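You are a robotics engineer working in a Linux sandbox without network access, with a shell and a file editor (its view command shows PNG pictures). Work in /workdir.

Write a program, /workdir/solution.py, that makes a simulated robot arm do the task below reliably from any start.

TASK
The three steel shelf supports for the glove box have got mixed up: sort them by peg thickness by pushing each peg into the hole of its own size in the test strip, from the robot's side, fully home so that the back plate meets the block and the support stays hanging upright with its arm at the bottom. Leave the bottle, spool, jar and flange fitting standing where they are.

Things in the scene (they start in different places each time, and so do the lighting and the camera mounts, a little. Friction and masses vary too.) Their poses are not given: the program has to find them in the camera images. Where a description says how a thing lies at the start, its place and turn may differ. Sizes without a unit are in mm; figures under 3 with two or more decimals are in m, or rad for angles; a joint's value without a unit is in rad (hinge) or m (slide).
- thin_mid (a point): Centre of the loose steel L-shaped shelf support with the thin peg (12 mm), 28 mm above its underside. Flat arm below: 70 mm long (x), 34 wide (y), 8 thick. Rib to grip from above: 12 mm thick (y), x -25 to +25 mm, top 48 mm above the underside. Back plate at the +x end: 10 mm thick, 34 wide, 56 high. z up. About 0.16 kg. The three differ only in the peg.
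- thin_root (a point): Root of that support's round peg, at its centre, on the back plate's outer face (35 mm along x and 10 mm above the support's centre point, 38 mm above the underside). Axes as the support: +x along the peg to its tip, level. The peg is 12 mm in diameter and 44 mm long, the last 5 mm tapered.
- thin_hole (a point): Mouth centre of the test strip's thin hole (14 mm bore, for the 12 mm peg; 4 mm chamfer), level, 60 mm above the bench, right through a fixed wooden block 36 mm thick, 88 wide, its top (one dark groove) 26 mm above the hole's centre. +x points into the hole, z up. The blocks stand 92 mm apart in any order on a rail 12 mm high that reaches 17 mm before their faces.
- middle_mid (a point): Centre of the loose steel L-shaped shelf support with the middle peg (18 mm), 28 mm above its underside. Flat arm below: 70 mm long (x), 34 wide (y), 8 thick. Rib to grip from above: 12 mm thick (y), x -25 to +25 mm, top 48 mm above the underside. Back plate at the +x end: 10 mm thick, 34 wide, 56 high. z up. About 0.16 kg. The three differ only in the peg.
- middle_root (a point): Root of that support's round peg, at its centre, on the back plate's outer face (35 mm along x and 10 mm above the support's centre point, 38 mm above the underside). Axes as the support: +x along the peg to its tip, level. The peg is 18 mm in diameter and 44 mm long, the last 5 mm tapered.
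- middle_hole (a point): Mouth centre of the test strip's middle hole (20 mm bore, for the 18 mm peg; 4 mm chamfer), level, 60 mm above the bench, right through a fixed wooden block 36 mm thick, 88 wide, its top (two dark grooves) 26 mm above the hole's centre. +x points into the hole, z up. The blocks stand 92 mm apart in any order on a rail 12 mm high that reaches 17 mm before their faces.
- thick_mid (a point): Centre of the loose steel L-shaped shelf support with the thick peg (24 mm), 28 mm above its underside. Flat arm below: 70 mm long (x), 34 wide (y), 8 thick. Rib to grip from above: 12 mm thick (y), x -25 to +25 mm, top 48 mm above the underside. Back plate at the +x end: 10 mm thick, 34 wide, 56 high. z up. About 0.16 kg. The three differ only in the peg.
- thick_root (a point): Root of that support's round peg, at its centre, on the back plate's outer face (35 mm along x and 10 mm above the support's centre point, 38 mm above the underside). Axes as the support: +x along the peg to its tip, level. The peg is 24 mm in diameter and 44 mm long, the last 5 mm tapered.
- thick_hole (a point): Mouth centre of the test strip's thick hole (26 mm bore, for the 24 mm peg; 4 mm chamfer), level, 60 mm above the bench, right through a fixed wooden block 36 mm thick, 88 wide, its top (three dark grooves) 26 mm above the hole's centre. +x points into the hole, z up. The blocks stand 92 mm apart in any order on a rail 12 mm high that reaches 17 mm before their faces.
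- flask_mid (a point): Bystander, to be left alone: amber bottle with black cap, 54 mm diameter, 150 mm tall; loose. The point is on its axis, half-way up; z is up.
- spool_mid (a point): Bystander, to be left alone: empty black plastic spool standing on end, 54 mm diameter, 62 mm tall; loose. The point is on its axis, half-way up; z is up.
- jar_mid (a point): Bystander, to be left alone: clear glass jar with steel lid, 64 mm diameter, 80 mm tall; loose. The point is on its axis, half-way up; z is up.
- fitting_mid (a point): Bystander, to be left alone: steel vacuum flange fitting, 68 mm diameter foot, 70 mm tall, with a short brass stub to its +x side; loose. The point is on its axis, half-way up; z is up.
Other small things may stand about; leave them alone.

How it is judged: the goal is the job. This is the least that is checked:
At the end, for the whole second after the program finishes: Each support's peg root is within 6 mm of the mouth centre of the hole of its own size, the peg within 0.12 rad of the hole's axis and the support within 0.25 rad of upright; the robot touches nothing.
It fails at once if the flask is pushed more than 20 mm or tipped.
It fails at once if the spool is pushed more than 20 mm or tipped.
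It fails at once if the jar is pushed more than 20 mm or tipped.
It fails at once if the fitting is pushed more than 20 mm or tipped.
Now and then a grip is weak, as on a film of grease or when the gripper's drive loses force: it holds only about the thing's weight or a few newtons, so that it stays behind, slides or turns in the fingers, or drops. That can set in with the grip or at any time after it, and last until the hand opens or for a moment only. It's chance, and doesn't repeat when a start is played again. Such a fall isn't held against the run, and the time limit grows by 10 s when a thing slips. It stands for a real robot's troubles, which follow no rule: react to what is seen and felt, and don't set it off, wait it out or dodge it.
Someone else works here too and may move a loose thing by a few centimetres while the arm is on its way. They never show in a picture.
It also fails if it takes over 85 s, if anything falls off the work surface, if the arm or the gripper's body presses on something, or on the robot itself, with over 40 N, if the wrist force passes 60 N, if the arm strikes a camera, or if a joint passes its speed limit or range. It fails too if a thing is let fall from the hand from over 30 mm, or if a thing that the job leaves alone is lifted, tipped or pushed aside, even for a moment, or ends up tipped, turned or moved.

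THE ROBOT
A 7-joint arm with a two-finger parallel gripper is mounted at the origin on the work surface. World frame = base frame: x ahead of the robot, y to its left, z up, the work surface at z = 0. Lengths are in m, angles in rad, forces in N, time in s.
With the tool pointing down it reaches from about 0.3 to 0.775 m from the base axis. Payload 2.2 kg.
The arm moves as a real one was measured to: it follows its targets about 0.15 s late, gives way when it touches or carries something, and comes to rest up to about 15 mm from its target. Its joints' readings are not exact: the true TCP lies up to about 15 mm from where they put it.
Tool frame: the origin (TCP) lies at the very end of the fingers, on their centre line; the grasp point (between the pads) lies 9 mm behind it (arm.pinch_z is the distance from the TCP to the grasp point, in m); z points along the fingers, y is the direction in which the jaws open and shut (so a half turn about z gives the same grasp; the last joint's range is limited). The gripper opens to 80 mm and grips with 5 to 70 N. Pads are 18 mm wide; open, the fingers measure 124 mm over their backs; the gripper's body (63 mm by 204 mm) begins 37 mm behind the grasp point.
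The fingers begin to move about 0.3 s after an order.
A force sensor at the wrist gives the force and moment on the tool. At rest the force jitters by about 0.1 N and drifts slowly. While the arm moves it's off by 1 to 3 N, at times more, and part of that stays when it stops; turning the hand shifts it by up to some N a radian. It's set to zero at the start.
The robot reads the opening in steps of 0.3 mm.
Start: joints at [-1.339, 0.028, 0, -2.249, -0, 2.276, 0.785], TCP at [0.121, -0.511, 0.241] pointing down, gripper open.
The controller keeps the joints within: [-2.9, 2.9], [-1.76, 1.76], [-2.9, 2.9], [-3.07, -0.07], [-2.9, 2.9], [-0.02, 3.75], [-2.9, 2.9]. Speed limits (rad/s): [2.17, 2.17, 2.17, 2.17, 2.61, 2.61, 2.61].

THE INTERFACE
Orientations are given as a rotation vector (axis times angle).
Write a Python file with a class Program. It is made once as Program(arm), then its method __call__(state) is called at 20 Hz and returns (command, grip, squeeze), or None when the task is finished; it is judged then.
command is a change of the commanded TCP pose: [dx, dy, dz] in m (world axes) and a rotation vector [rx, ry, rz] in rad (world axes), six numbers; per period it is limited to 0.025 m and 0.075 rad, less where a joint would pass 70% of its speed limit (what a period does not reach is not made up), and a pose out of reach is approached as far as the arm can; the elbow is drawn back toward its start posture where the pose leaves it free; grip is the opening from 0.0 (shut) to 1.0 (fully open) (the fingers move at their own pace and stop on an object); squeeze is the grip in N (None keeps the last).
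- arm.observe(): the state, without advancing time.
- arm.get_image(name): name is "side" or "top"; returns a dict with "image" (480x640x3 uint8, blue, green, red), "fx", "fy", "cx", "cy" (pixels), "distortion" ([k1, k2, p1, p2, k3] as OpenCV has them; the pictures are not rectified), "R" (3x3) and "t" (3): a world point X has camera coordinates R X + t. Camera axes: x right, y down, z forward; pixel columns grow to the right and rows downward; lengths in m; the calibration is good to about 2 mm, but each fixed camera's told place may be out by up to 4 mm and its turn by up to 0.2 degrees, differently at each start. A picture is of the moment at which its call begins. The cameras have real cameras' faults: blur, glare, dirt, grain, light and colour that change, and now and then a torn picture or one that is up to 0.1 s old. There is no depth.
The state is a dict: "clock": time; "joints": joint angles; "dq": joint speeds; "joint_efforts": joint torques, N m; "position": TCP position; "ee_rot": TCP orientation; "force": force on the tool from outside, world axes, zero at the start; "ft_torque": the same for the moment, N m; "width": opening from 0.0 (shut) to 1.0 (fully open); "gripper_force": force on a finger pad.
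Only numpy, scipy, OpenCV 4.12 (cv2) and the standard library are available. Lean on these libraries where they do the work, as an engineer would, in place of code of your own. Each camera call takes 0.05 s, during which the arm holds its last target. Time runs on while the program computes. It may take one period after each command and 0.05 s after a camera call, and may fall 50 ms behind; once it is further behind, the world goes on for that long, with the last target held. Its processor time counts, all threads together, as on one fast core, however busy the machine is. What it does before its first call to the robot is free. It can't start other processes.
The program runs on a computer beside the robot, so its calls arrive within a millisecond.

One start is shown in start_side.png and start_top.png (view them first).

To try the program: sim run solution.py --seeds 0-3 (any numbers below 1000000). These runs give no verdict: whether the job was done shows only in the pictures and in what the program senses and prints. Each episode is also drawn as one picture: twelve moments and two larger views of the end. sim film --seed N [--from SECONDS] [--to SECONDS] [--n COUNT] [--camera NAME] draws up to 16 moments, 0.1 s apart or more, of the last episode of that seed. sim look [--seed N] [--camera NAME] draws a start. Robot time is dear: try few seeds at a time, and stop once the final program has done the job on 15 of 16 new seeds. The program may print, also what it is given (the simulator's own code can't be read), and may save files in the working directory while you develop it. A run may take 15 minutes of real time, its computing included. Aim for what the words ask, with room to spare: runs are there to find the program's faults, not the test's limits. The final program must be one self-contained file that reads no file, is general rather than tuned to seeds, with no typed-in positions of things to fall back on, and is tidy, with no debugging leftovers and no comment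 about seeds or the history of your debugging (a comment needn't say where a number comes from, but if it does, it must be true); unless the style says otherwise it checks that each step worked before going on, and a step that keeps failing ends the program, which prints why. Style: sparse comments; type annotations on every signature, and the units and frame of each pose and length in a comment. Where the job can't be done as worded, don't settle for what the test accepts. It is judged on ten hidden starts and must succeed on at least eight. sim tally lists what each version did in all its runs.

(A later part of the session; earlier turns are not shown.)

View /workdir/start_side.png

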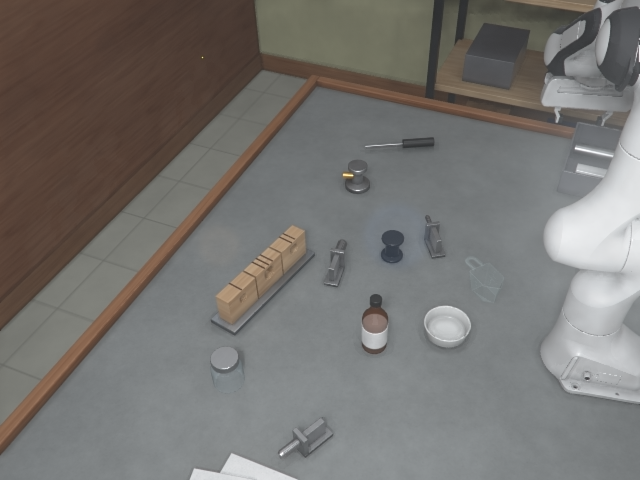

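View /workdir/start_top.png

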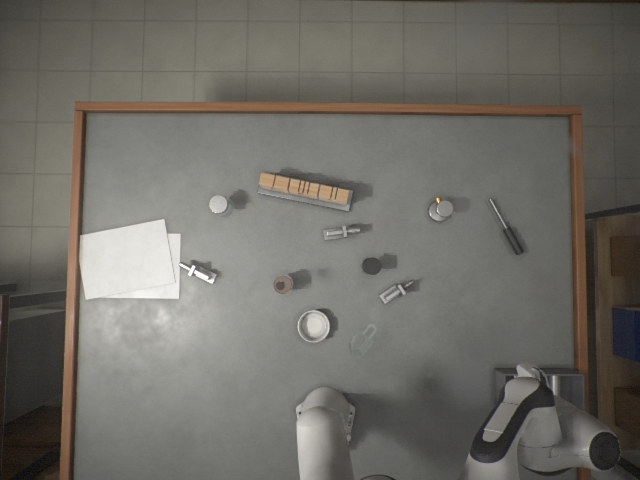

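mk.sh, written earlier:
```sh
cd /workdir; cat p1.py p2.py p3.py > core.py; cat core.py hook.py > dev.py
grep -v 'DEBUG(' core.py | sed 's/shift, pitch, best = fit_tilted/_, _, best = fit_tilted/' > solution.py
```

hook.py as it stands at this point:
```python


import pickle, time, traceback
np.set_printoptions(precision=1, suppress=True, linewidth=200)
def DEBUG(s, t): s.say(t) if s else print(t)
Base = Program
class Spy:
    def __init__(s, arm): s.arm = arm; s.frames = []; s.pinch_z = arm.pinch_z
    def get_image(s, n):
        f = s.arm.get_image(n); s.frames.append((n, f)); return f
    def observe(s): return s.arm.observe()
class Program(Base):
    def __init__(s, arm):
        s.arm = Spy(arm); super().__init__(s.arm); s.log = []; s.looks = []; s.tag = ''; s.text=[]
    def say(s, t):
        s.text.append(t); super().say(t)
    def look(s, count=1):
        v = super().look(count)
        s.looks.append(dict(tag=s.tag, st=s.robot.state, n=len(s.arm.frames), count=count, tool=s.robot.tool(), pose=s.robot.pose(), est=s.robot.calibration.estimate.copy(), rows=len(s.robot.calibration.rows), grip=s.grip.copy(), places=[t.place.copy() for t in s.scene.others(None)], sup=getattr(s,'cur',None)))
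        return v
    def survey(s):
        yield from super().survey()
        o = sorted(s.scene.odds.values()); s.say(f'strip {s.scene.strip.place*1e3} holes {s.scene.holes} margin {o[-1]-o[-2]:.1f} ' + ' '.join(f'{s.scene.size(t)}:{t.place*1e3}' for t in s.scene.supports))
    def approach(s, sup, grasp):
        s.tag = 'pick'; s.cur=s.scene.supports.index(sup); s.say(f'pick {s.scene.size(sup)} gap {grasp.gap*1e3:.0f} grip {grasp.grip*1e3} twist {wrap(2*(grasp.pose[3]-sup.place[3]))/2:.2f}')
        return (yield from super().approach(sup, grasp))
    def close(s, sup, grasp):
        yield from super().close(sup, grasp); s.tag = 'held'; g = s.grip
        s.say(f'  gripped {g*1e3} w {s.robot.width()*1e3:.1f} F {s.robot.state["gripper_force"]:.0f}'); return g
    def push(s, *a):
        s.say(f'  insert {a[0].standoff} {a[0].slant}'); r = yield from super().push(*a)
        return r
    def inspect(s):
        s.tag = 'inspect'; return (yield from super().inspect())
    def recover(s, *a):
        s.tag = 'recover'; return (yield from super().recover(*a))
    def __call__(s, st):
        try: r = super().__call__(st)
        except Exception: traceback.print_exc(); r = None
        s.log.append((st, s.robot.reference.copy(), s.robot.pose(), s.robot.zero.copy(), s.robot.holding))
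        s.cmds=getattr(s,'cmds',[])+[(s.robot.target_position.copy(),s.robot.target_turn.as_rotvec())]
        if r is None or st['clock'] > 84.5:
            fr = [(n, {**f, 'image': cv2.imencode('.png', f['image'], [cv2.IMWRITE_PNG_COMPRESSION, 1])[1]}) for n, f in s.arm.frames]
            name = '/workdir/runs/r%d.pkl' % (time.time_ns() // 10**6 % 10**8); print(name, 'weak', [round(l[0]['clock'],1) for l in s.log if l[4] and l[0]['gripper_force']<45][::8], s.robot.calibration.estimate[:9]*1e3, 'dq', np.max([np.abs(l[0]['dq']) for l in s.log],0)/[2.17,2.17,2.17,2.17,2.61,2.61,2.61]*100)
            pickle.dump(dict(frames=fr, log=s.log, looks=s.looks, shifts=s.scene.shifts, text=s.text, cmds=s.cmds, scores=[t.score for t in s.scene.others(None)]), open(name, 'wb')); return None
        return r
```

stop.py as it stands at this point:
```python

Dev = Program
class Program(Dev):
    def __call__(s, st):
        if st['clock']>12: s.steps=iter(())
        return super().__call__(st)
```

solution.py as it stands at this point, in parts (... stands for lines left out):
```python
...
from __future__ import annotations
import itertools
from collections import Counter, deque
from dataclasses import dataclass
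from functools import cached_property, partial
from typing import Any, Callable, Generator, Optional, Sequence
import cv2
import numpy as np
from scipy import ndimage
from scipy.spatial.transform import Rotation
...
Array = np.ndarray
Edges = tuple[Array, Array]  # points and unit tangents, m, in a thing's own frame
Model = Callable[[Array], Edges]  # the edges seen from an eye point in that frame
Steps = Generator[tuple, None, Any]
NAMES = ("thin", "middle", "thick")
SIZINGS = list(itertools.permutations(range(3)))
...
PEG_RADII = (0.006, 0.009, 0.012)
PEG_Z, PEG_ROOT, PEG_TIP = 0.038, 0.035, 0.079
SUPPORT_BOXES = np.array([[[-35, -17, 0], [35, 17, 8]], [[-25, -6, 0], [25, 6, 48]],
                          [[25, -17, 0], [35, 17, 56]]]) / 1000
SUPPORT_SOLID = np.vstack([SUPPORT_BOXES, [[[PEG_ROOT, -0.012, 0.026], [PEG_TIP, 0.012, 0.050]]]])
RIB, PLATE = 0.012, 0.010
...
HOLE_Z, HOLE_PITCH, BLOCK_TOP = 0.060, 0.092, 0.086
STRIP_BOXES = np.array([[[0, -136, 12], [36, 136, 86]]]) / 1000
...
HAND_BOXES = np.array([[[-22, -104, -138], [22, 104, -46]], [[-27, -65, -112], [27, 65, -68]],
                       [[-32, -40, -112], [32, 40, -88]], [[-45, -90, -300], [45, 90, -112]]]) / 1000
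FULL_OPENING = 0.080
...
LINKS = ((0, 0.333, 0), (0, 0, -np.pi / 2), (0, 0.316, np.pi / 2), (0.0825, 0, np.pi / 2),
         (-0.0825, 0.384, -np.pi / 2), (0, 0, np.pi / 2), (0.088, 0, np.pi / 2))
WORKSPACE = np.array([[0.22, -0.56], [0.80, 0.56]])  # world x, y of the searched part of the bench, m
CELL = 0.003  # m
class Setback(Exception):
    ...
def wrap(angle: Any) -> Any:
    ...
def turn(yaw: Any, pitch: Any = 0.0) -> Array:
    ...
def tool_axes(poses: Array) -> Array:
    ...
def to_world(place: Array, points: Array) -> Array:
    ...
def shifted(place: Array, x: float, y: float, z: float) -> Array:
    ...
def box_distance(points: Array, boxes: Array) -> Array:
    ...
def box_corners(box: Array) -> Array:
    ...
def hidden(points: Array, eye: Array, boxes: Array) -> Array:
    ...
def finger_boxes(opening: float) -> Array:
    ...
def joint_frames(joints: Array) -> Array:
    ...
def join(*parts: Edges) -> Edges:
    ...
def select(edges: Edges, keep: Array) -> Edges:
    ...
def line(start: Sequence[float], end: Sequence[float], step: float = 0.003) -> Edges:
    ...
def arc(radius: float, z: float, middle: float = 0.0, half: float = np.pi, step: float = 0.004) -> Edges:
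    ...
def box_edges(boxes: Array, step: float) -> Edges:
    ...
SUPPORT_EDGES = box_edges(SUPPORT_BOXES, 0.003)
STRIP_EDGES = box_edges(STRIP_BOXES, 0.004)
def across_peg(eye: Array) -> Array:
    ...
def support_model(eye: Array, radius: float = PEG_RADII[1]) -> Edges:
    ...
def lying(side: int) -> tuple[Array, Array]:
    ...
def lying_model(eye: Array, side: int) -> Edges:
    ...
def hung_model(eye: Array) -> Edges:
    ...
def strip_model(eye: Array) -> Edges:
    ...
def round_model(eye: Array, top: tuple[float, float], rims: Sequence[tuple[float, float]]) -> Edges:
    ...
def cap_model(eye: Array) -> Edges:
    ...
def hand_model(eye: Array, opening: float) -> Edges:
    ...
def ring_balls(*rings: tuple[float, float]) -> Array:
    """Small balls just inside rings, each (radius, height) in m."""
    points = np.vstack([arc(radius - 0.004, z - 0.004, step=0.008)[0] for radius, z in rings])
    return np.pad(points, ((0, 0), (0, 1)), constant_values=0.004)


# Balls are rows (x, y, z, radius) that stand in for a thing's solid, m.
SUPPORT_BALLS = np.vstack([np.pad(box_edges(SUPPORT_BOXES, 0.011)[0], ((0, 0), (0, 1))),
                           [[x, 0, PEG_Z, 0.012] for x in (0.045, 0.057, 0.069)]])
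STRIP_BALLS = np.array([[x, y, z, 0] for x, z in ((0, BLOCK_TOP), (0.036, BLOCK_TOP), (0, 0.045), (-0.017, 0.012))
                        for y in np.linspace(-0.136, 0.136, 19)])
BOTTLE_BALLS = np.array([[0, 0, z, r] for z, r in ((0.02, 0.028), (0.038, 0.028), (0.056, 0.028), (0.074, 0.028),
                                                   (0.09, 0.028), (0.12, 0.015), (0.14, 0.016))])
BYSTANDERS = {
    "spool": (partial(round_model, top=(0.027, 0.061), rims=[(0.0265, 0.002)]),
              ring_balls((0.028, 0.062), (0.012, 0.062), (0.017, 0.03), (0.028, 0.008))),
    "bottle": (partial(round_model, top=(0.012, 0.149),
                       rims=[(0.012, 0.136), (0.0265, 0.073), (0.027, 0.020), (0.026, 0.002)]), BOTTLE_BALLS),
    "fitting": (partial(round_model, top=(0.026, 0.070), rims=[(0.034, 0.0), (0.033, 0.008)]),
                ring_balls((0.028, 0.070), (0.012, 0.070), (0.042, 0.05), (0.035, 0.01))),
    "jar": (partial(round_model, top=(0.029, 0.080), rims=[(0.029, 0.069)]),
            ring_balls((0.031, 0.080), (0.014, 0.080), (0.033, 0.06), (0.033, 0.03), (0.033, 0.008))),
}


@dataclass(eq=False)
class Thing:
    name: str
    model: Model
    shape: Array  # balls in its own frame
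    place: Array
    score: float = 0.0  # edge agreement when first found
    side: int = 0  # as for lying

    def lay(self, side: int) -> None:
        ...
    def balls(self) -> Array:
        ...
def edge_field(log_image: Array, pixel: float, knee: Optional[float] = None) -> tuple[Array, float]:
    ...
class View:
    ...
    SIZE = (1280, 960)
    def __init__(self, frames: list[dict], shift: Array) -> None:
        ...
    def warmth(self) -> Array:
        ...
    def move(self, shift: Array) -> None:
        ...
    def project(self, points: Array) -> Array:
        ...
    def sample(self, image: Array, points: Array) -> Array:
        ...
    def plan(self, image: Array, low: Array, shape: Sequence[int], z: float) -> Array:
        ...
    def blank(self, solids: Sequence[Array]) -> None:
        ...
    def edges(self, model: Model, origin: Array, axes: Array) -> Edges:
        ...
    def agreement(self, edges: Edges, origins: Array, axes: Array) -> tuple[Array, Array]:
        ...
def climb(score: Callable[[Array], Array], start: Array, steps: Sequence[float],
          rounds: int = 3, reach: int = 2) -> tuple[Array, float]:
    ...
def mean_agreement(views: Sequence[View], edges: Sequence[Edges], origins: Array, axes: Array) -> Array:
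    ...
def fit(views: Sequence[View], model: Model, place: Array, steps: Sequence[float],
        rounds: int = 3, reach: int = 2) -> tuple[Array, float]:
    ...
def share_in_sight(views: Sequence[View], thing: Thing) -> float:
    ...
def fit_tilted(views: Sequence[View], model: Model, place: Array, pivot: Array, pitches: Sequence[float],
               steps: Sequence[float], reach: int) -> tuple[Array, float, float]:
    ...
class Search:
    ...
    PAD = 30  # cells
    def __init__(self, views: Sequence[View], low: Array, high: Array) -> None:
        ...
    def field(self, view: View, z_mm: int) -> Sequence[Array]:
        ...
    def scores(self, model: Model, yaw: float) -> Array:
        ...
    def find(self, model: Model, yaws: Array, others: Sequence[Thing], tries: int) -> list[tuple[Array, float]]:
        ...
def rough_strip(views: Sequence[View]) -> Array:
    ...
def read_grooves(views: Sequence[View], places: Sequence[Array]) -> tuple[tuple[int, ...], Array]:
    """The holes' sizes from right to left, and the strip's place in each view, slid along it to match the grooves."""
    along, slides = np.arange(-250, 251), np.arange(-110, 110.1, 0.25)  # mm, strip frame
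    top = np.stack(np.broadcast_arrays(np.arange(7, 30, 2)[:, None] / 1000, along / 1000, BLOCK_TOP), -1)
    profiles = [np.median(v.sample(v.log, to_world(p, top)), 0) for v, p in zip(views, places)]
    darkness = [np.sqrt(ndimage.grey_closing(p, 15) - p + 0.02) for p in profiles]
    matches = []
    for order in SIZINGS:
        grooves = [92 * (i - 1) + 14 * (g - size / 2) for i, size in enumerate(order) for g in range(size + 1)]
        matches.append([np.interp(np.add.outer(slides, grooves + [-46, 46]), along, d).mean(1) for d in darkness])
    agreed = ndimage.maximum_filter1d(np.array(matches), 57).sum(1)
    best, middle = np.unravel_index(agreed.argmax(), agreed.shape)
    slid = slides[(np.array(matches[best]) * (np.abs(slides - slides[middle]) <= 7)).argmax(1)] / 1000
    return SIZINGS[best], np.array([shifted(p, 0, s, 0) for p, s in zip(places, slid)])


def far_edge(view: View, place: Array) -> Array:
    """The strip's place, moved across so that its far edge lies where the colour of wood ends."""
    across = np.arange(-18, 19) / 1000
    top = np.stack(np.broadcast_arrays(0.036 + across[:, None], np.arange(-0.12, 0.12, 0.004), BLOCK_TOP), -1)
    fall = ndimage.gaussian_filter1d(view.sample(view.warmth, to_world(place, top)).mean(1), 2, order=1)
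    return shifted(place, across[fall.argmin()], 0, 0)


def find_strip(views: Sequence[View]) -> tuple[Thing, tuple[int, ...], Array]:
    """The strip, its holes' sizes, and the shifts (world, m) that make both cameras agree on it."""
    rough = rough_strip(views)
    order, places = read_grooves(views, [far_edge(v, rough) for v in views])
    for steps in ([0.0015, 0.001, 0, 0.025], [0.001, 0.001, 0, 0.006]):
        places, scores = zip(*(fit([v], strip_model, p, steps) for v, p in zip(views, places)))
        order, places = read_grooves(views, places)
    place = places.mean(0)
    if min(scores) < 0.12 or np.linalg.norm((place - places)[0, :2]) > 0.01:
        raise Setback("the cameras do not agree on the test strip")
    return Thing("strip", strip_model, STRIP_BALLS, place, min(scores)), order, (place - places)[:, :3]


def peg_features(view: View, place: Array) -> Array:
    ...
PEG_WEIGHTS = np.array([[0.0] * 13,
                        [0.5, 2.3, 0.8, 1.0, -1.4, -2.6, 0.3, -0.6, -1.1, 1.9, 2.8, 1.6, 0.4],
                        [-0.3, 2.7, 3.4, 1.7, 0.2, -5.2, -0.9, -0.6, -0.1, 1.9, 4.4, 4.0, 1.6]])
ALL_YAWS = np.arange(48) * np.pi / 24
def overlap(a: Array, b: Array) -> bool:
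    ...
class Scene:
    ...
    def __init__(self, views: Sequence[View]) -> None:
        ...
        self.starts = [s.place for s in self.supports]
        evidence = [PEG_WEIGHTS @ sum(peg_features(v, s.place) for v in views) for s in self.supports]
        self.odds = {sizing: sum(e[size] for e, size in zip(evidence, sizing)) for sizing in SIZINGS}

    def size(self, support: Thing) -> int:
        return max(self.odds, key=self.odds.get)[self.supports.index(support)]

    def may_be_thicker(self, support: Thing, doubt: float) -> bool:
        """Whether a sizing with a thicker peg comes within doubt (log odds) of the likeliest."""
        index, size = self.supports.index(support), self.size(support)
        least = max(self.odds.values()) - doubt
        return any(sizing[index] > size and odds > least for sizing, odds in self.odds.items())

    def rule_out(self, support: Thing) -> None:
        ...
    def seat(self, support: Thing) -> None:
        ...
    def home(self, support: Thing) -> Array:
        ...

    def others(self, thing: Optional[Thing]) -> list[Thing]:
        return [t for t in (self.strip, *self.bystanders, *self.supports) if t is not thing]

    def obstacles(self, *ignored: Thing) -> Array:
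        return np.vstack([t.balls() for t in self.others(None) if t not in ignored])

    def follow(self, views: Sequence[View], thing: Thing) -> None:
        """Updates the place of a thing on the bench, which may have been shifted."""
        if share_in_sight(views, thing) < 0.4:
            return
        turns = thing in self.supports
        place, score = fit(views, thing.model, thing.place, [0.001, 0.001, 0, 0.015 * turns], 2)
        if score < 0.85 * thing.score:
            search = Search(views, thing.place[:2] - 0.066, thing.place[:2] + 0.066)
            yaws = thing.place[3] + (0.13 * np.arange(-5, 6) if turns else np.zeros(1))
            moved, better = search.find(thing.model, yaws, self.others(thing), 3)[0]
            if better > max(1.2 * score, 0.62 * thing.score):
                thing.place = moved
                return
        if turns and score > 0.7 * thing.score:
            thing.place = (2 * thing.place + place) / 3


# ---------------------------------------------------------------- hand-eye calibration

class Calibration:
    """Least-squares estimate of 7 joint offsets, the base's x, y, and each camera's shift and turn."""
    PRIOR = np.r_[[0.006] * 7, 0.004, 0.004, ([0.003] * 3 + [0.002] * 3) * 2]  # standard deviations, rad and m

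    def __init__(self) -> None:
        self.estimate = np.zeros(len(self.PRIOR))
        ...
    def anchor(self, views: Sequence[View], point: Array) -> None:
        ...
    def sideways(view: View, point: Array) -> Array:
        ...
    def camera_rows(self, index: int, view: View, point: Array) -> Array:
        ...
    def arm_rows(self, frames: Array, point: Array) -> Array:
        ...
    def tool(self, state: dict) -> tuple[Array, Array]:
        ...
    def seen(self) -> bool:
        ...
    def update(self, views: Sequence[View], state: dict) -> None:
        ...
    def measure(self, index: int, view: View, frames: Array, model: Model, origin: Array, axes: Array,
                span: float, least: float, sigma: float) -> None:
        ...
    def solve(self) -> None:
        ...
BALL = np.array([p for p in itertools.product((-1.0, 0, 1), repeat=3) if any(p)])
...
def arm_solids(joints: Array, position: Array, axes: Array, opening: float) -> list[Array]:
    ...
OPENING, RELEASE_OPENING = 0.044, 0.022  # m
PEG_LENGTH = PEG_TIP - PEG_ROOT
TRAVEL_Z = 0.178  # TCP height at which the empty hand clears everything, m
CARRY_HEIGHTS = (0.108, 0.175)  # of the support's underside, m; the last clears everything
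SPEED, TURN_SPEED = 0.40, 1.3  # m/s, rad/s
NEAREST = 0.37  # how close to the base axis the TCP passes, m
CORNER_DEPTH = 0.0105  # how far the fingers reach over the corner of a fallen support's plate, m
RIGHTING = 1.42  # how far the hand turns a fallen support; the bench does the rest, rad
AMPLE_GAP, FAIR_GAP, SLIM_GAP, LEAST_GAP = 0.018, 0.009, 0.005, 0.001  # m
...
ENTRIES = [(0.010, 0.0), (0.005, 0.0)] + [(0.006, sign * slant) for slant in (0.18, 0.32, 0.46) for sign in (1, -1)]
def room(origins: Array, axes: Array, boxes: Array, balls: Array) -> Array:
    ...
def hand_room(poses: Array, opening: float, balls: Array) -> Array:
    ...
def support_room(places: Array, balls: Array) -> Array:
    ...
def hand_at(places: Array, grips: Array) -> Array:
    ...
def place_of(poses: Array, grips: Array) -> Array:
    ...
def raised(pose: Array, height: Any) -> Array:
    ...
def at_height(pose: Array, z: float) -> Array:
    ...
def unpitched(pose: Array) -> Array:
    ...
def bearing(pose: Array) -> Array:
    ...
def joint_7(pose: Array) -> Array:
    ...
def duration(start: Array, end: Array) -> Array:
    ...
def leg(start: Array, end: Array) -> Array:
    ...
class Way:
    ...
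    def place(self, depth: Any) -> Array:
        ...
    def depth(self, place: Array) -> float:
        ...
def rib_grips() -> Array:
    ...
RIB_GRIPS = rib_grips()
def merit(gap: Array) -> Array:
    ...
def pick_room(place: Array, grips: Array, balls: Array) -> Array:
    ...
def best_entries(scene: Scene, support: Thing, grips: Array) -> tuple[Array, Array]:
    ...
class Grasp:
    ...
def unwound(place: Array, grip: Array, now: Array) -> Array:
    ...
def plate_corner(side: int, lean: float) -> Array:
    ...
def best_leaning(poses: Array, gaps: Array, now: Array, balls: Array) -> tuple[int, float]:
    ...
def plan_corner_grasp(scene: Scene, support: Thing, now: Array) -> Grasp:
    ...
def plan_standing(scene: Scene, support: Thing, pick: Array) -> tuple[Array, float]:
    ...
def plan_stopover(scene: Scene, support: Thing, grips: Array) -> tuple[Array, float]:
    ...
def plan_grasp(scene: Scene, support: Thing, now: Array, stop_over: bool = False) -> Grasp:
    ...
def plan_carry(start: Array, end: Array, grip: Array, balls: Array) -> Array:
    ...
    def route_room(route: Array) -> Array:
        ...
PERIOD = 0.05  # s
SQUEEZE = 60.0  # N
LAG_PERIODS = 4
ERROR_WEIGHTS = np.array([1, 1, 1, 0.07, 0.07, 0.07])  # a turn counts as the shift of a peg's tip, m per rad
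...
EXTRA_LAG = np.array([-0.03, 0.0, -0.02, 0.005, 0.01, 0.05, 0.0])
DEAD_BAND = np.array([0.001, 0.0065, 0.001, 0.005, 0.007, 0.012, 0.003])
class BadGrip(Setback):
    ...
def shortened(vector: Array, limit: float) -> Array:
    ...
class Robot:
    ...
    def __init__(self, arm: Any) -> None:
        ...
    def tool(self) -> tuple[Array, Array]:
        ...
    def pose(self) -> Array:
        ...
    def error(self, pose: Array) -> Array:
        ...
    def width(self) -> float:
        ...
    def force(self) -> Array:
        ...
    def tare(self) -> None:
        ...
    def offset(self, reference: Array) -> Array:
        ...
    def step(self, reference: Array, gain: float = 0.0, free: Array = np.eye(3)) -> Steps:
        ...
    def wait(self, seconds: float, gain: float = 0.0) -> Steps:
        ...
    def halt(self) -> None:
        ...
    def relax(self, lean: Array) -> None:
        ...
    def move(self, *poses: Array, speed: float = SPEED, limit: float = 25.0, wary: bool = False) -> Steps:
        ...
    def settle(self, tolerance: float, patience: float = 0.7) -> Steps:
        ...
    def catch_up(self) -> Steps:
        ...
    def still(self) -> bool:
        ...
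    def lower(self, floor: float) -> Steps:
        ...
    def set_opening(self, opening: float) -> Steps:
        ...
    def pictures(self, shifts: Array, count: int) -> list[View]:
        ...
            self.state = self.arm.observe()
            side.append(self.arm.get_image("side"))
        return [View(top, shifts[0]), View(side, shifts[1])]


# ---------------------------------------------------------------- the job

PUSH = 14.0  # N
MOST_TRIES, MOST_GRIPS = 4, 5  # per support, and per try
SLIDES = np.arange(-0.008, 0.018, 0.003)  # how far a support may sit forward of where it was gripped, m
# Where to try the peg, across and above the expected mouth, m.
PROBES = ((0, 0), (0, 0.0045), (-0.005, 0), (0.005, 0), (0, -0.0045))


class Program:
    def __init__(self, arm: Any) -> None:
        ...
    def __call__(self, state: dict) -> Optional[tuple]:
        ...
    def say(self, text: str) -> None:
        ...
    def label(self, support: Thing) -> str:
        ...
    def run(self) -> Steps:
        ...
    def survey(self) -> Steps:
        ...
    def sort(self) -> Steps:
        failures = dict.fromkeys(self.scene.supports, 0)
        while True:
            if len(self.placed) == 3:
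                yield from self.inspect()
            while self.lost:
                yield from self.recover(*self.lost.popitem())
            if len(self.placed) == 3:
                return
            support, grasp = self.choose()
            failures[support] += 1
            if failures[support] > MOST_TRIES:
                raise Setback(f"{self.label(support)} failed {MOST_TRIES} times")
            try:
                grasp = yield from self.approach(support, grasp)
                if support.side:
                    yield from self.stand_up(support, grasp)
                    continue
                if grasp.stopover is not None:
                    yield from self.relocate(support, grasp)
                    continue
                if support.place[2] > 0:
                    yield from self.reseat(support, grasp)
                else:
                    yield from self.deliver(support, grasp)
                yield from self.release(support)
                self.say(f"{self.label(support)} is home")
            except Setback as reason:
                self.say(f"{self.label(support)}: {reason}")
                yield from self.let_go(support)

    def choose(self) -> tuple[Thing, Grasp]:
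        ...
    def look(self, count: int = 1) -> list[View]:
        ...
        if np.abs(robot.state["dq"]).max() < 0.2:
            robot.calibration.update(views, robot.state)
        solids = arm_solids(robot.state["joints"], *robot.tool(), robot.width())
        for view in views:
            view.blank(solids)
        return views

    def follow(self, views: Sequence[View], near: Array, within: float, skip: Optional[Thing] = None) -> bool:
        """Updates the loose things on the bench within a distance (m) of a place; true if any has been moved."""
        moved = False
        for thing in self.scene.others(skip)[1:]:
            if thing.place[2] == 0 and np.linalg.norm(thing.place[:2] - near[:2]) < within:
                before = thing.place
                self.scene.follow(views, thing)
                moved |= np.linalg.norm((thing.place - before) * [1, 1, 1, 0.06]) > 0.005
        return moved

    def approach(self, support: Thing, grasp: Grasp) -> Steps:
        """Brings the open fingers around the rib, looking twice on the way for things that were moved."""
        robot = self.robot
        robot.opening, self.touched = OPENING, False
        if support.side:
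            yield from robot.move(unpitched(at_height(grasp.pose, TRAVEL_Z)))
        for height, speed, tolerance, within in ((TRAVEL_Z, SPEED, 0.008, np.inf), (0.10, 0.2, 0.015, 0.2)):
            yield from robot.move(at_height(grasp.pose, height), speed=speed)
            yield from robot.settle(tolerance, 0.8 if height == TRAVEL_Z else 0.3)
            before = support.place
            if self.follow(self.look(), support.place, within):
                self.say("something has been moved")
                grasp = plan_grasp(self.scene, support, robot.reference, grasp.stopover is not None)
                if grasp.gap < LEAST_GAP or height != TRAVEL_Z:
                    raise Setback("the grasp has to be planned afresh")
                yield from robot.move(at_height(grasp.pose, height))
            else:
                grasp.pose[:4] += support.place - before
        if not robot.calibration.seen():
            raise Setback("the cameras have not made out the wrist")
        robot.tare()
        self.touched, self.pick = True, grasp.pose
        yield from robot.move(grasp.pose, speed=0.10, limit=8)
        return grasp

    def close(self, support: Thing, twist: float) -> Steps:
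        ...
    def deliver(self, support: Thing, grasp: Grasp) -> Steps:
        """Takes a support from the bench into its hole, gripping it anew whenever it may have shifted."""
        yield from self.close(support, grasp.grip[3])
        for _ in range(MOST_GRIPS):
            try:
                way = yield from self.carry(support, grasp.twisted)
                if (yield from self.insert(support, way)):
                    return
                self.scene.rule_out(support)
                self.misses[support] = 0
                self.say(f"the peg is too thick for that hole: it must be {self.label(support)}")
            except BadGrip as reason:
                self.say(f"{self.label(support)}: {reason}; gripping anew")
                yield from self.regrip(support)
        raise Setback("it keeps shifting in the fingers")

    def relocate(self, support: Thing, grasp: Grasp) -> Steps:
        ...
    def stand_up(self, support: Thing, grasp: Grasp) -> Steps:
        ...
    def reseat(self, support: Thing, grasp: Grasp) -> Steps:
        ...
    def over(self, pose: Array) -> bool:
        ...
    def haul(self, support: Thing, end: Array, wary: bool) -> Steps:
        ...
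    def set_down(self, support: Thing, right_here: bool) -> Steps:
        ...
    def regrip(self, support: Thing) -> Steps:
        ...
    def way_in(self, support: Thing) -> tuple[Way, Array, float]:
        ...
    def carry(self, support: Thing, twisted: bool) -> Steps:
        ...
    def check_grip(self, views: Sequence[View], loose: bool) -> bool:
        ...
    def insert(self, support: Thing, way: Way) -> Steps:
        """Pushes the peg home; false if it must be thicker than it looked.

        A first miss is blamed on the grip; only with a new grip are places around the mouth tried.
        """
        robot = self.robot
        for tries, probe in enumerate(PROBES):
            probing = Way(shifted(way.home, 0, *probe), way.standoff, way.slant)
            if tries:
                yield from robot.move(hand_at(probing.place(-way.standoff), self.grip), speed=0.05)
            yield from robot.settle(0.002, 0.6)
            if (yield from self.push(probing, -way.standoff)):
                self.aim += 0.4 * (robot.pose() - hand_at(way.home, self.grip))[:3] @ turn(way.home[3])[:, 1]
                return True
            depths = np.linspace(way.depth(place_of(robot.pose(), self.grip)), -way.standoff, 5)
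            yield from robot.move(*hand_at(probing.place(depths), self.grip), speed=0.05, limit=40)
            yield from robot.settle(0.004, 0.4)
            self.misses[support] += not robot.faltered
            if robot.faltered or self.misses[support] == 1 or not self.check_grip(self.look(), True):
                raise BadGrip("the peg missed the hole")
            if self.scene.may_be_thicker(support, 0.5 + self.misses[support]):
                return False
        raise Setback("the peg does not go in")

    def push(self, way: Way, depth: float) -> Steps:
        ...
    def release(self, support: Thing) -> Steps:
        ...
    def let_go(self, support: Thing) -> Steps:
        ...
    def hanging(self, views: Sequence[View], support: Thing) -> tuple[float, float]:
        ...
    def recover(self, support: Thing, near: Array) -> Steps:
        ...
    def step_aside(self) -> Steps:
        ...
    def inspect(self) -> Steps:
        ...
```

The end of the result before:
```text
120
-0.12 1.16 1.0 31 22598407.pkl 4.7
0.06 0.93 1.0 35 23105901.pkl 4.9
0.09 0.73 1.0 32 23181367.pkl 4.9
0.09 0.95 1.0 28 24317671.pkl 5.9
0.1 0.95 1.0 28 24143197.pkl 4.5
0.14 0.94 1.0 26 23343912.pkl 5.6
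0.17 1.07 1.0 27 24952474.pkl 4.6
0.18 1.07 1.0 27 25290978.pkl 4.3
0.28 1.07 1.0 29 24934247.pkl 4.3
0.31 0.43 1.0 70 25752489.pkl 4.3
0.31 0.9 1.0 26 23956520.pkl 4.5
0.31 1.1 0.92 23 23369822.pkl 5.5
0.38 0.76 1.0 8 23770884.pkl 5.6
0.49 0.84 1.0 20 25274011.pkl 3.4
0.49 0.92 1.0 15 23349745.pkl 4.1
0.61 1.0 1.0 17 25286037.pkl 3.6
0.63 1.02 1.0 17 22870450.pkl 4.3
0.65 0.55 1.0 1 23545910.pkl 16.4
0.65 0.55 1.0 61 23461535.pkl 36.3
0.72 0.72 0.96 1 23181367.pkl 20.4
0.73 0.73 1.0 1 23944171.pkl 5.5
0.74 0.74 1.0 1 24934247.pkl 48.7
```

```bash
cd /workdir && python3 - <<'E'
def sub(f,*pairs):
    s=open(f).read()
    for a,b in pairs:
        assert s.count(a)==1,(a,s.count(a)); s=s.replace(a,b)
    open(f,'w').write(s)
s=open('p1.py').read()
a=s.index('    def may_be_thicker'); b=s.index('    def seat(')
s=s[:a]+'''    def rivals(self, support: Thing, sign: int) -> dict[tuple[int, ...], float]:
        """The sizings, with their log odds, that give the support a thicker (sign 1) or a thinner (-1) peg."""
        index, size = self.supports.index(support), self.size(support)
        return {sizing: odds for sizing, odds in self.odds.items() if sign * (sizing[index] - size) > 0}

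    def may_be(self, support: Thing, sign: int, doubt: float) -> bool:
        """Whether such a rival comes within doubt (log odds) of the likeliest sizing."""
        return max(self.rivals(support, sign).values(), default=-np.inf) > max(self.odds.values()) - doubt

'''+s[b:]
a=s.index('    def follow(self'); b=s.index('# ---------------------------------------------------------------- hand-eye')
s=s[:a]+'''    def follow(self, views: Sequence[View], thing: Thing) -> None:
        """Updates the place of a thing on the bench, which may have been moved, and notes if it was made out."""
        thing.seen = share_in_sight(views, thing) > 0.4
        if not thing.seen:
            return
        turns = thing in self.supports
        place, score = fit(views, thing.model, thing.place, [0.001, 0.001, 0, 0.015 * turns], 2)
        if score < 0.85 * thing.score:
            search = Search(views, thing.place[:2] - 0.066, thing.place[:2] + 0.066)
            yaws = thing.place[3] + (0.13 * np.arange(-5, 6) if turns else np.zeros(1))
            moved, better = search.find(thing.model, yaws, self.others(thing), 3)[0]
            if better > max(1.2 * score, 0.68 * thing.score):
                thing.place = moved
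                return
        thing.seen = score > 0.55 * thing.score
        if turns and score > 0.7 * thing.score:
            thing.place = (2 * thing.place + place) / 3


'''+s[b:]
open('p1.py','w').write(s)
sub('p1.py',
("    side: int = 0  # as for lying\n","    side: int = 0  # as for lying\n    seen: bool = True  # when last looked for\n"),
("np.array(matches), 57)","np.array(matches), 81)"),("slides[middle]) <= 7)","slides[middle]) <= 10)"),
("(place - places)[0, :2]) > 0.01:","(place - places)[0, :2]) > 0.018:"),
("across = np.arange(-18, 19) / 1000","across = np.arange(-22, 23) / 1000"),
)
sub('p3.py',
("self.approach(support, grasp)","self.approach(support, grasp, failures[support] == 1)"),
("def approach(self, support: Thing, grasp: Grasp)","def approach(self, support: Thing, grasp: Grasp, first: bool)"),
('''            else:
                grasp.pose[:4] += support.place - before
''','''            else:
                grasp.pose[:4] += support.place - before
            if first and height == TRAVEL_Z and not support.seen:
                self.lost[support] = support.place[:2]
                raise Setback("it cannot be made out where it stood")
'''),
('''                if (yield from self.insert(support, way)):
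                    return
                self.scene.rule_out(support)
                self.misses[support] = 0
                self.say(f"the peg is too thick for that hole: it must be {self.label(support)}")
''','''                misfit = yield from self.insert(support, way)
                if not misfit:
                    return
                self.scene.odds, self.misses[support] = self.scene.rivals(support, misfit), 0
                self.say(f"the peg is too {'thick' if misfit > 0 else 'thin'} for that hole; "
                         f"taking it for {self.label(support)}")
'''),
("Pushes the peg home; false if it must be thicker than it looked.","Pushes the peg home and returns 0, or draws back and returns 1 if it is too thick and -1 if too thin."),
('''            if (yield from self.push(probing, -way.standoff)):
                self.aim += 0.4 * (robot.pose() - hand_at(way.home, self.grip))[:3] @ turn(way.home[3])[:, 1]
                return True
''','''            home = yield from self.push(probing, -way.standoff)
            if home and (yield from self.fits(support, probing)):
                self.aim += 0.4 * (robot.pose() - hand_at(way.home, self.grip))[:3] @ turn(way.home[3])[:, 1]
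                return 0
'''),
('''            depths = np.linspace(way.depth(place_of(robot.pose(), self.grip)), -way.standoff, 5)
''','''            depths = np.linspace(way.depth(place_of(robot.pose(), self.grip)), -way.standoff, 12)
'''),
('''            self.misses[support] += not''','''            if home:
                return -1
            self.misses[support] += not'''),
('''            if self.scene.may_be_thicker(support, 0.5 + self.misses[support]):
                return False
        raise Setback("the peg does not go in")
''','''            if self.scene.may_be(support, 1, 0.5 + self.misses[support]):
                return 1
        raise Setback("the peg does not go in")

    def fits(self, support: Thing, way: Way) -> Steps:
        """If the peg that is home may be thinner than it looked, feels its play; pushes it home again if it fits."""
        if not self.scene.may_be(support, -1, 8.0):
            return True
        robot, ends = self.robot, []
        inward, left, _ = turn(way.home[3]).T
        middle = robot.reference - np.r_[0.010 * inward, 0, 0]
        for sway in (0.009, -0.009):
            yield from robot.move(middle + np.r_[sway * left, 0, 0], speed=0.06)
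            yield from robot.wait(0.3)
            ends.append(robot.pose()[:3] @ left)
            DEBUG(self, f"  sway {robot.force()} {(robot.pose()-middle)*1e3}")
        yield from robot.move(middle, speed=0.06)
        DEBUG(self, f"  play {(ends[0]-ends[1])*1e3:.1f}")
        if ends[0] - ends[1] > MOST_PLAY:
            return False
        yield from self.push(way, way.depth(place_of(robot.pose(), self.grip)))
        return True
'''),
("PUSH = 14.0  # N\n","PUSH = 14.0  # N\nMOST_PLAY = 0.008  # how far the hand can sway sideways with a peg in its own hole, m\n"),
)
sub('hook.py',("def approach(s, sup, grasp):","def approach(s, sup, grasp, first):"),("super().approach(sup, grasp)","super().approach(sup, grasp, first)"))
open('swap.py','w').write('''

Dev = Program
class Program(Dev):
    def survey(s):
        yield from super().survey()
        best=max(s.scene.odds,key=s.scene.odds.get); a=0 if s.scene.strip.place[0]>.64 else 1
        s.first=s.scene.supports[best.index(a)]
        s.scene.odds={k:0.0 for k in SIZINGS}; s.scene.odds[best]=5.0
        s.scene.odds[tuple({a:a+1,a+1:a}.get(v,v) for v in best)]=6.0
    def choose(s):
        if s.placed: return super().choose()
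        return s.first, plan_grasp(s.scene,s.first,s.robot.reference)
''')
E
sh mk.sh; awk 'length>120{print FNR": "$0}' solution.py; cat dev.py swap.py > devswap.py; mv runs/*.pkl old/; (sim run devswap.py --seeds 12,26; sim run dev.py --seeds 110,116,117) | grep -v "drawn\|held\|insert\|score"
```

```text
seed 12: stopped at 85.00 s: out of time (85.0 s, 6.85 s of it while the program computed)
  peaks (forces smoothed over 0.04 s; joint_speed as a share of its limit): {'wrist_N': 17.63, 'joint_speed': 0.59}
  printed:
      0.2 s: strip [ 676.9   58.7    0.  -127. ] holes (0, 2, 1) margin 3.5 0:[ 478.5 -291.5    0.   361.8] 1:[ 477.   292.     0.  5416.9] 2:[ 455.    24.5    0.  6112.3]
      0.2 s: pick 1 gap 25 grip [ 7. 29.  0.  0.] twist 0.00
      7.4 s:   gripped [ 6.8 28.6  6.5  0. ] w 11.4 F 60
     14.7 s:   reached 45.3 off [-0.4 -2.4 -3.2] give [-0. -0.  1.] F [-15.    1.7   4.3]
     15.4 s:   sway [-0.6 -4.5  2.8] [ 9.3  4.2  0.2 -0.9  0.5]
     16.4 s:   sway [0.8 3.3 2.3] [ 7.7 -2.9  0.3 -3.7 -6.9]
     16.8 s:   play 7.3
     17.4 s:   reached 45.4 off [-0.3 -2.1 -3.7] give [-0.3 -2.1 -1.7] F [-16.8  -2.    1.2]
     18.9 s: the middle support is home
     18.9 s: pick 0 gap 21 grip [ 7. 29.  0.  0.] twist 0.00
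     23.9 s:   gripped [ 7.3 27.5 -0.1  0. ] w 11.4 F 60
     29.6 s:   reached 1.5 off [0.  0.3 1. ] give [-0.  -0.1  2.1] F [-12.7   1.6   4.6]
     30.4 s: the thin support: the peg missed the hole; gripping anew
     32.4 s:   gripped [ 9.  28.2 -7.3  0. ] w 11.4 F 60
     35.9 s:   reached 1.3 off [-0.  -0.2  1.2] give [-0.  -0.   2.4] F [-12.4   1.5   4.4]
     39.5 s:   reached 1.5 off [ 0.  -0.  -2.4] give [-0.  -0.1  1.8] F [-15.9   1.5   4.2]
     43.0 s:   reached -1.5 off [ 0.1  0.4 -1.3] give [-0.  -0.   0.8] F [-12.5   1.6   3.6]
     46.6 s:   reached -1.4 off [ 0.   0.1 -1.2] give [-0.  -0.2  0.8] F [-13.2   0.9   3.8]
     49.9 s:   reached -1.5 off [ 0.   0.1 -1.5] give [-0.  -0.   0.7] F [-12.4   1.6   3. ]
     50.8 s: the peg is too thick for that hole; taking it for the thick support
     57.9 s:   reached 46.3 off [-0.1 -1.1 -3.1] give [-0.  -0.1  0.7] F [-15.5   1.1   3.6]
     59.4 s: the thick support is home
     59.4 s: pick 0 gap 21 grip [ -7.  34. 130.   0.] twist -0.45
     65.0 s:   gripped [ -5.8  32.8 134.7   0. ] w 11.4 F 60
     70.7 s:   reached 0.3 off [-0.  -0.4 -1.2] give [0.  0.  0.6] F [-12.6   1.8   3.1]
     71.6 s: the thin support: the peg missed the hole; gripping anew
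     73.6 s:   gripped [ -5.2  33.1 130.7   0. ] w 11.4 F 60
     76.8 s:   reached -0.1 off [-0.  -0.4 -1.1] give [-0.  -0.   0.5] F [-12.6   1.5   3. ]
     80.3 s:   reached -0.3 off [ 0.   0.1 -1.3] give [0.  0.  0.5] F [-12.5   1.6   3.1]
     83.9 s:   reached -0.3 off [ 0.   0.1 -0.7] give [-0.  -0.1  0.6] F [-12.5   1.2   3.4]
    /workdir/runs/r25994372.pkl weak [] [ 4.   8.2  4.  -1.4  0.9  1.3  0.1  1.6  1. ] dq [30.7 44.8 14.2 58.5  8.6 21.9 58.2]
seed 26: stopped at 85.00 s: out of time (85.0 s, 3.95 s of it while the program computed)
  peaks (forces smoothed over 0.04 s; joint_speed as a share of its limit): {'wrist_N': 16.62, 'joint_speed': 0.58}
  printed:
      0.2 s: strip [636.7 -81.7   0.   88.5] holes (1, 2, 0) margin 3.3 1:[ 572.   132.     0.  4722.4] 2:[ 387.5 -315.     0.  3464.3] 0:[ 388.5  226.5    0.  6071.4]
      0.2 s: pick 2 gap 11 grip [ 7. 34.  0.  0.] twist 0.00
      8.6 s:   gripped [ 6.6 32.3 -0.   0. ] w 11.4 F 60
     15.5 s:   reached 40.9 off [-0.   0.4 -3.8] give [-0.  0.  1.] F [-15.1  -1.    4. ]
     16.3 s:   sway [ 1.  -4.4  2.8] [ 7.   3.2  0.3 -6.3 -6.8]
     17.2 s:   sway [0.5 4.2 7.1] [ 3.2 -3.  -1.8 -1.4 -1.7]
     17.6 s:   play 5.9
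     18.4 s:   reached 40.7 off [ 0.  -0.3 -3.9] give [ 0.1 -0.7 -0.7] F [-14.2  -2.4   2.1]
     19.9 s: the thick support is home
     19.9 s: pick 0 gap 18 grip [ 7. 29.  0.  0.] twist 0.00
     25.4 s:   gripped [ 9.6 26.1 -3.7  0. ] w 11.4 F 60
     32.0 s:   reached 43.7 off [ 0.1 -1.2  0.5] give [ 0.1 -1.   2.5] F [-15.   -2.4   5.5]
     33.5 s: the thin support is home
     33.5 s: pick 1 gap 17 grip [ 7. 29.  0.  0.] twist 0.00
     40.9 s:   gripped [ 5.1 25.4  7.1  0. ] w 11.4 F 60
     48.4 s:   reached 3.1 off [ 0.2 -1.8  0.7] give [-0.   0.2  2.1] F [-12.6  -0.7   4.6]
     49.3 s: the middle support: the peg missed the hole; gripping anew
     56.0 s:   gripped [ 0.4 24.3 17.4  0. ] w 11.4 F 60
     63.1 s:   reached 4.3 off [ 0.2 -1.9  0.9] give [-0.   0.1  2.1] F [-12.6  -1.2   4.7]
     64.1 s: the middle support: the peg missed the hole; gripping anew
     71.2 s:   gripped [-0.3 23.4 27.2  0. ] w 11.4 F 60
     78.3 s:   reached 6.4 off [ 0.  -0.   1.2] give [-0.   0.2  2. ] F [-15.   -1.    5.8]
     82.1 s:   reached 15.1 off [ 0.1 -0.7 -2.8] give [-0.   0.   0.9] F [-16.1  -0.7   2.7]
     83.3 s: the middle support: the peg missed the hole; gripping anew
    /workdir/runs/r26021068.pkl weak [] [ 1.7  5.5  4.4 -5.3  0.1  1.1 -0.1 -0.2  1. ] dq [31.5 41.4 22.3 37.8 29.5 22.6 57.6]
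2 run
seed 110: ran (52.24 s, 3.19 s of it while the program computed)
  peaks (forces smoothed over 0.04 s; joint_speed as a share of its limit): {'wrist_N': 17.69, 'joint_speed': 0.46}
  printed:
      0.2 s: strip [685.7  -1.1   0.    2.4] holes (2, 0, 1) margin 3.9 1:[ 487.5 -101.5    0.  3514.3] 2:[ 426.5  337.     0.  6021.4] 0:[ 446.  -194.5    0.  4742.4]
      0.2 s: pick 1 gap 25 grip [   7.    29.     0.  3141.6] twist 0.00
      7.7 s:   gripped [   6.7   27.6    7.  3141.6] w 11.4 F 60
     16.4 s:   reached 47.6 off [-0.  -3.   1.2] give [ 0.  -0.5  3.5] F [-14.6  -0.9   6.4]
     17.2 s:   sway [ 0.1 -6.7  3. ] [  8.8   1.2   0.1  -9.1 -10.9]
     18.1 s:   sway [0.2 4.  2.4] [ 8.  -1.6 -0.3 -3.7 -7. ]
     18.5 s:   play 2.7
     19.1 s:   reached 47.7 off [-0.  -3.2  1. ] give [ 0.  -1.9 -0. ] F [-15.5  -3.    1.8]
     20.6 s: the middle support is home
     20.6 s: pick 2 gap 25 grip [   7.    29.     0.  3141.6] twist 0.00
     25.7 s:   gripped [   8.8   27.6    3.6 3141.6] w 11.4 F 59
     32.8 s:   reached 39.9 off [-0.   1.1  0.9] give [ 0.  -0.4  2.8] F [-14.7  -0.3   5.7]
     34.3 s: the thick support is home
     34.3 s: pick 0 gap 10 grip [  -7.    34.  -130.  3141.6] twist 0.45
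     40.0 s:   gripped [  -6.8   32.2 -139.3 3141.6] w 11.4 F 60
     46.8 s:   reached 44.6 off [ 0.  -0.2  1.5] give [-0.   0.4  3. ] F [-15.1   0.2   5.9]
     48.3 s: the thin support is home
     50.2 s: the middle support is seen hanging, its root 2 mm before the mouth
     50.2 s: the thick support is seen hanging, its root 3 mm before the mouth
     50.2 s: the thin support is seen hanging, its root 3 mm before the mouth
     50.2 s: all three supports hang in their holes
    /workdir/runs/r26115958.pkl weak [] [ 4.1 10.8  3.2  4.7  4.2 -1.3  0.1 -1.2 -6.6] dq [27.5 34.9 16.1 45.8 11.1 21.1 41.7]
seed 116: stopped at 85.00 s: out of time (85.0 s, 5.75 s of it while the program computed)
  peaks (forces smoothed over 0.04 s; joint_speed as a share of its limit): {'wrist_N': 17.32, 'joint_speed': 0.6}
  printed:
      0.2 s: strip [634.  -75.9   0.  180.4] holes (2, 1, 0) margin 0.9 1:[ 506.   248.     0.  3544.3] 2:[ 537.   -72.     0.  4097.9] 0:[ 563.5 -251.     0.  4974.2]
      0.2 s: pick 2 gap 12 grip [ 7. 29.  0.  0.] twist 0.00
      8.1 s:   gripped [ 6.6 27.8 -5.8  0. ] w 11.4 F 60
     16.1 s:   reached 40.1 off [ 0.4 -2.2  0.3] give [ 0.2 -1.1  3. ] F [-14.7  -3.    5.2]
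     16.8 s:   sway [ 1.9 -4.   1. ] [ 6.7  2.4 -1.  -1.9 -6.3]
     17.8 s:   sway [0.7 5.8 6.8] [ 5.  -0.2 -1.7 -1.3 -9.1]
     18.2 s:   play 2.2
     19.0 s:   reached 40.1 off [ 0.4 -2.3  0.2] give [ 0.8 -4.2  1.1] F [-14.5  -6.3   4.5]
     20.5 s: the thick support is home
     20.5 s: pick 1 gap 19 grip [   7.    29.     0.  3141.6] twist 0.00
     25.9 s:   gripped [   6.2   28.5   -1.9 3141.6] w 11.4 F 60
     25.9 s: the middle support: the grip has weakened; gripping anew
     27.6 s:   gripped [   6.    28.5   -2.1 3141.6] w 11.4 F 60
     33.1 s: the middle support: the grip has weakened; gripping anew
     35.4 s:   gripped [   6.1   27.7   -7.1 3141.6] w 11.4 F 60
     40.1 s:   reached 42.8 off [-0.1  0.2 -1.6] give [ 0.  -0.   1.5] F [-14.7  -2.4   4.9]
     40.9 s:   sway [ 2.  -4.   2.3] [ 7.   3.2  0.  13.5 -1.5]
     41.8 s:   sway [-1.1  4.6  7.4] [ 3.5 -2.  -2.  -6.1 -6. ]
     42.2 s:   play 4.6
     43.0 s:   reached 43.0 off [-0.1  0.6 -2.1] give [ 0.2 -0.9  0.2] F [-14.4  -3.4   3.3]
     44.5 s: the middle support is home
     44.5 s: pick 0 gap 2 grip [   7.    34.   130.  3141.6] twist -0.15
     50.5 s:   gripped [   7.4   34.4  132.  3141.6] w 11.4 F 60
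     57.2 s:   reached -0.8 off [ 0.2 -0.8 -0.8] give [ 0.  -0.   1.7] F [-14.4  -2.5   7.2]
     58.1 s: the thin support: the peg missed the hole; gripping anew
     60.1 s:   gripped [   7.8   33.7  133.2 3141.6] w 11.4 F 60
     60.1 s: the thin support: the grip has weakened; gripping anew
     61.8 s:   gripped [   7.8   33.6  134.5 3141.6] w 11.4 F 60
     64.8 s:   reached 2.1 off [ 0.2 -0.3 -0. ] give [-0.1  0.3  3.6] F [-14.   -1.8   8.8]
     68.4 s:   reached 2.2 off [ 0.  -0.1 -3.4] give [ 0.  -0.2  1.2] F [-12.4  -2.8   5.4]
     72.2 s:   reached -0.3 off [-0.   0.2 -2.6] give [ 0.  -0.1  0.6] F [-12.1  -2.8   2.8]
     75.8 s:   reached -0.3 off [ 0.  -0.1 -2.6] give [ 0.  -0.1  0.5] F [-12.3  -2.8   3.3]
     79.7 s:   reached -0.5 off [ 0.   0.  -2.6] give [ 0.  -0.1  0.6] F [-12.3  -2.5   3.3]
     80.6 s: the thin support: the peg does not go in
    /workdir/runs/r26185120.pkl weak [30.5, 30.9, 31.3, 32.0, 32.4, 32.8, 33.2] [ 2.4  7.2  1.4 -3.7  0.2  1.8 -0.6 -0.1  0.5] dq [44.6 28.  39.6 27.6 17.  20.3 59.7]
seed 117: ran (59.96 s, 6.61 s of it while the program computed)
  peaks (forces smoothed over 0.04 s; joint_speed as a share of its limit): {'wrist_N': 16.92, 'joint_speed': 0.6}; upsets: ['thin_support was moved 29 mm at 2.8 s']
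  printed:
      0.2 s: strip [655.7 -55.8   0.  -56.5] holes (0, 1, 2) margin 3.9 1:[ 565.   323.5    0.  3433.4] 2:[ 416.  -365.5    0.  2818.9] 0:[470.5  58.    0.  181.8]
      0.2 s: pick 0 gap 17 grip [ -7.  34. 130.   0.] twist -0.45
      4.2 s: the thin support: it cannot be made out where it stood
      5.9 s:   sides [(0, 0.19), (1, 0.2), (-1, 0.21)]
      5.9 s:   found [487.5  71.5   0.  191.8] 0.19 was 0.37; hung 29.0 0.07
      8.6 s:   sides [(0, 0.27), (1, 0.2), (-1, 0.2)]
      8.6 s:   found [484.   83.5   0.  140.9] 0.27 was 0.37; hung 28.0 0.03
      8.6 s: pick 0 gap 13 grip [  0.  34. 130.   0.] twist -0.15
     16.3 s:   gripped [  1.3  33.  128.1   0. ] w 11.4 F 60
     23.1 s:   reached 46.6 off [-0.  -2.3  1.1] give [-0.1 -2.6  3.6] F [-14.5  -1.1   5.7]
     24.6 s: the thin support is home
     24.6 s: pick 1 gap 19 grip [   7.    29.     0.  3141.6] twist 0.00
     30.8 s:   gripped [   5.1   28.6   -1.7 3141.6] w 11.4 F 60
     38.8 s:   reached 47.1 off [-0.1 -0.6 -0.2] give [-0.  -0.2  2.4] F [-15.5   0.4   5. ]
     40.3 s: the middle support is home
     40.3 s: pick 2 gap 19 grip [ 7. 29.  0.  0.] twist 0.00
     45.9 s:   gripped [ 5.3 27.9  0.4  0. ] w 11.4 F 60
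     54.1 s:   reached 46.8 off [-0.  -0.  -0.1] give [-0.  -0.2  1.8] F [-15.2   0.2   5.4]
     55.6 s: the thick support is home
     57.6 s: the middle support is seen hanging, its root 2 mm before the mouth
     57.6 s: the thick support is seen hanging, its root 1 mm before the mouth
     57.6 s: the thin support is seen hanging, its root 2 mm before the mouth
     57.6 s: all three supports hang in their holes
    /workdir/runs/r26143162.pkl weak [22.3] [ 1.1  7.7  2.3 -2.3  0.8 -0.9 -0.2 -1.7  3.8] dq [31.5 31.7 27.  36.3 15.1 22.7 59.6]
3 run
```

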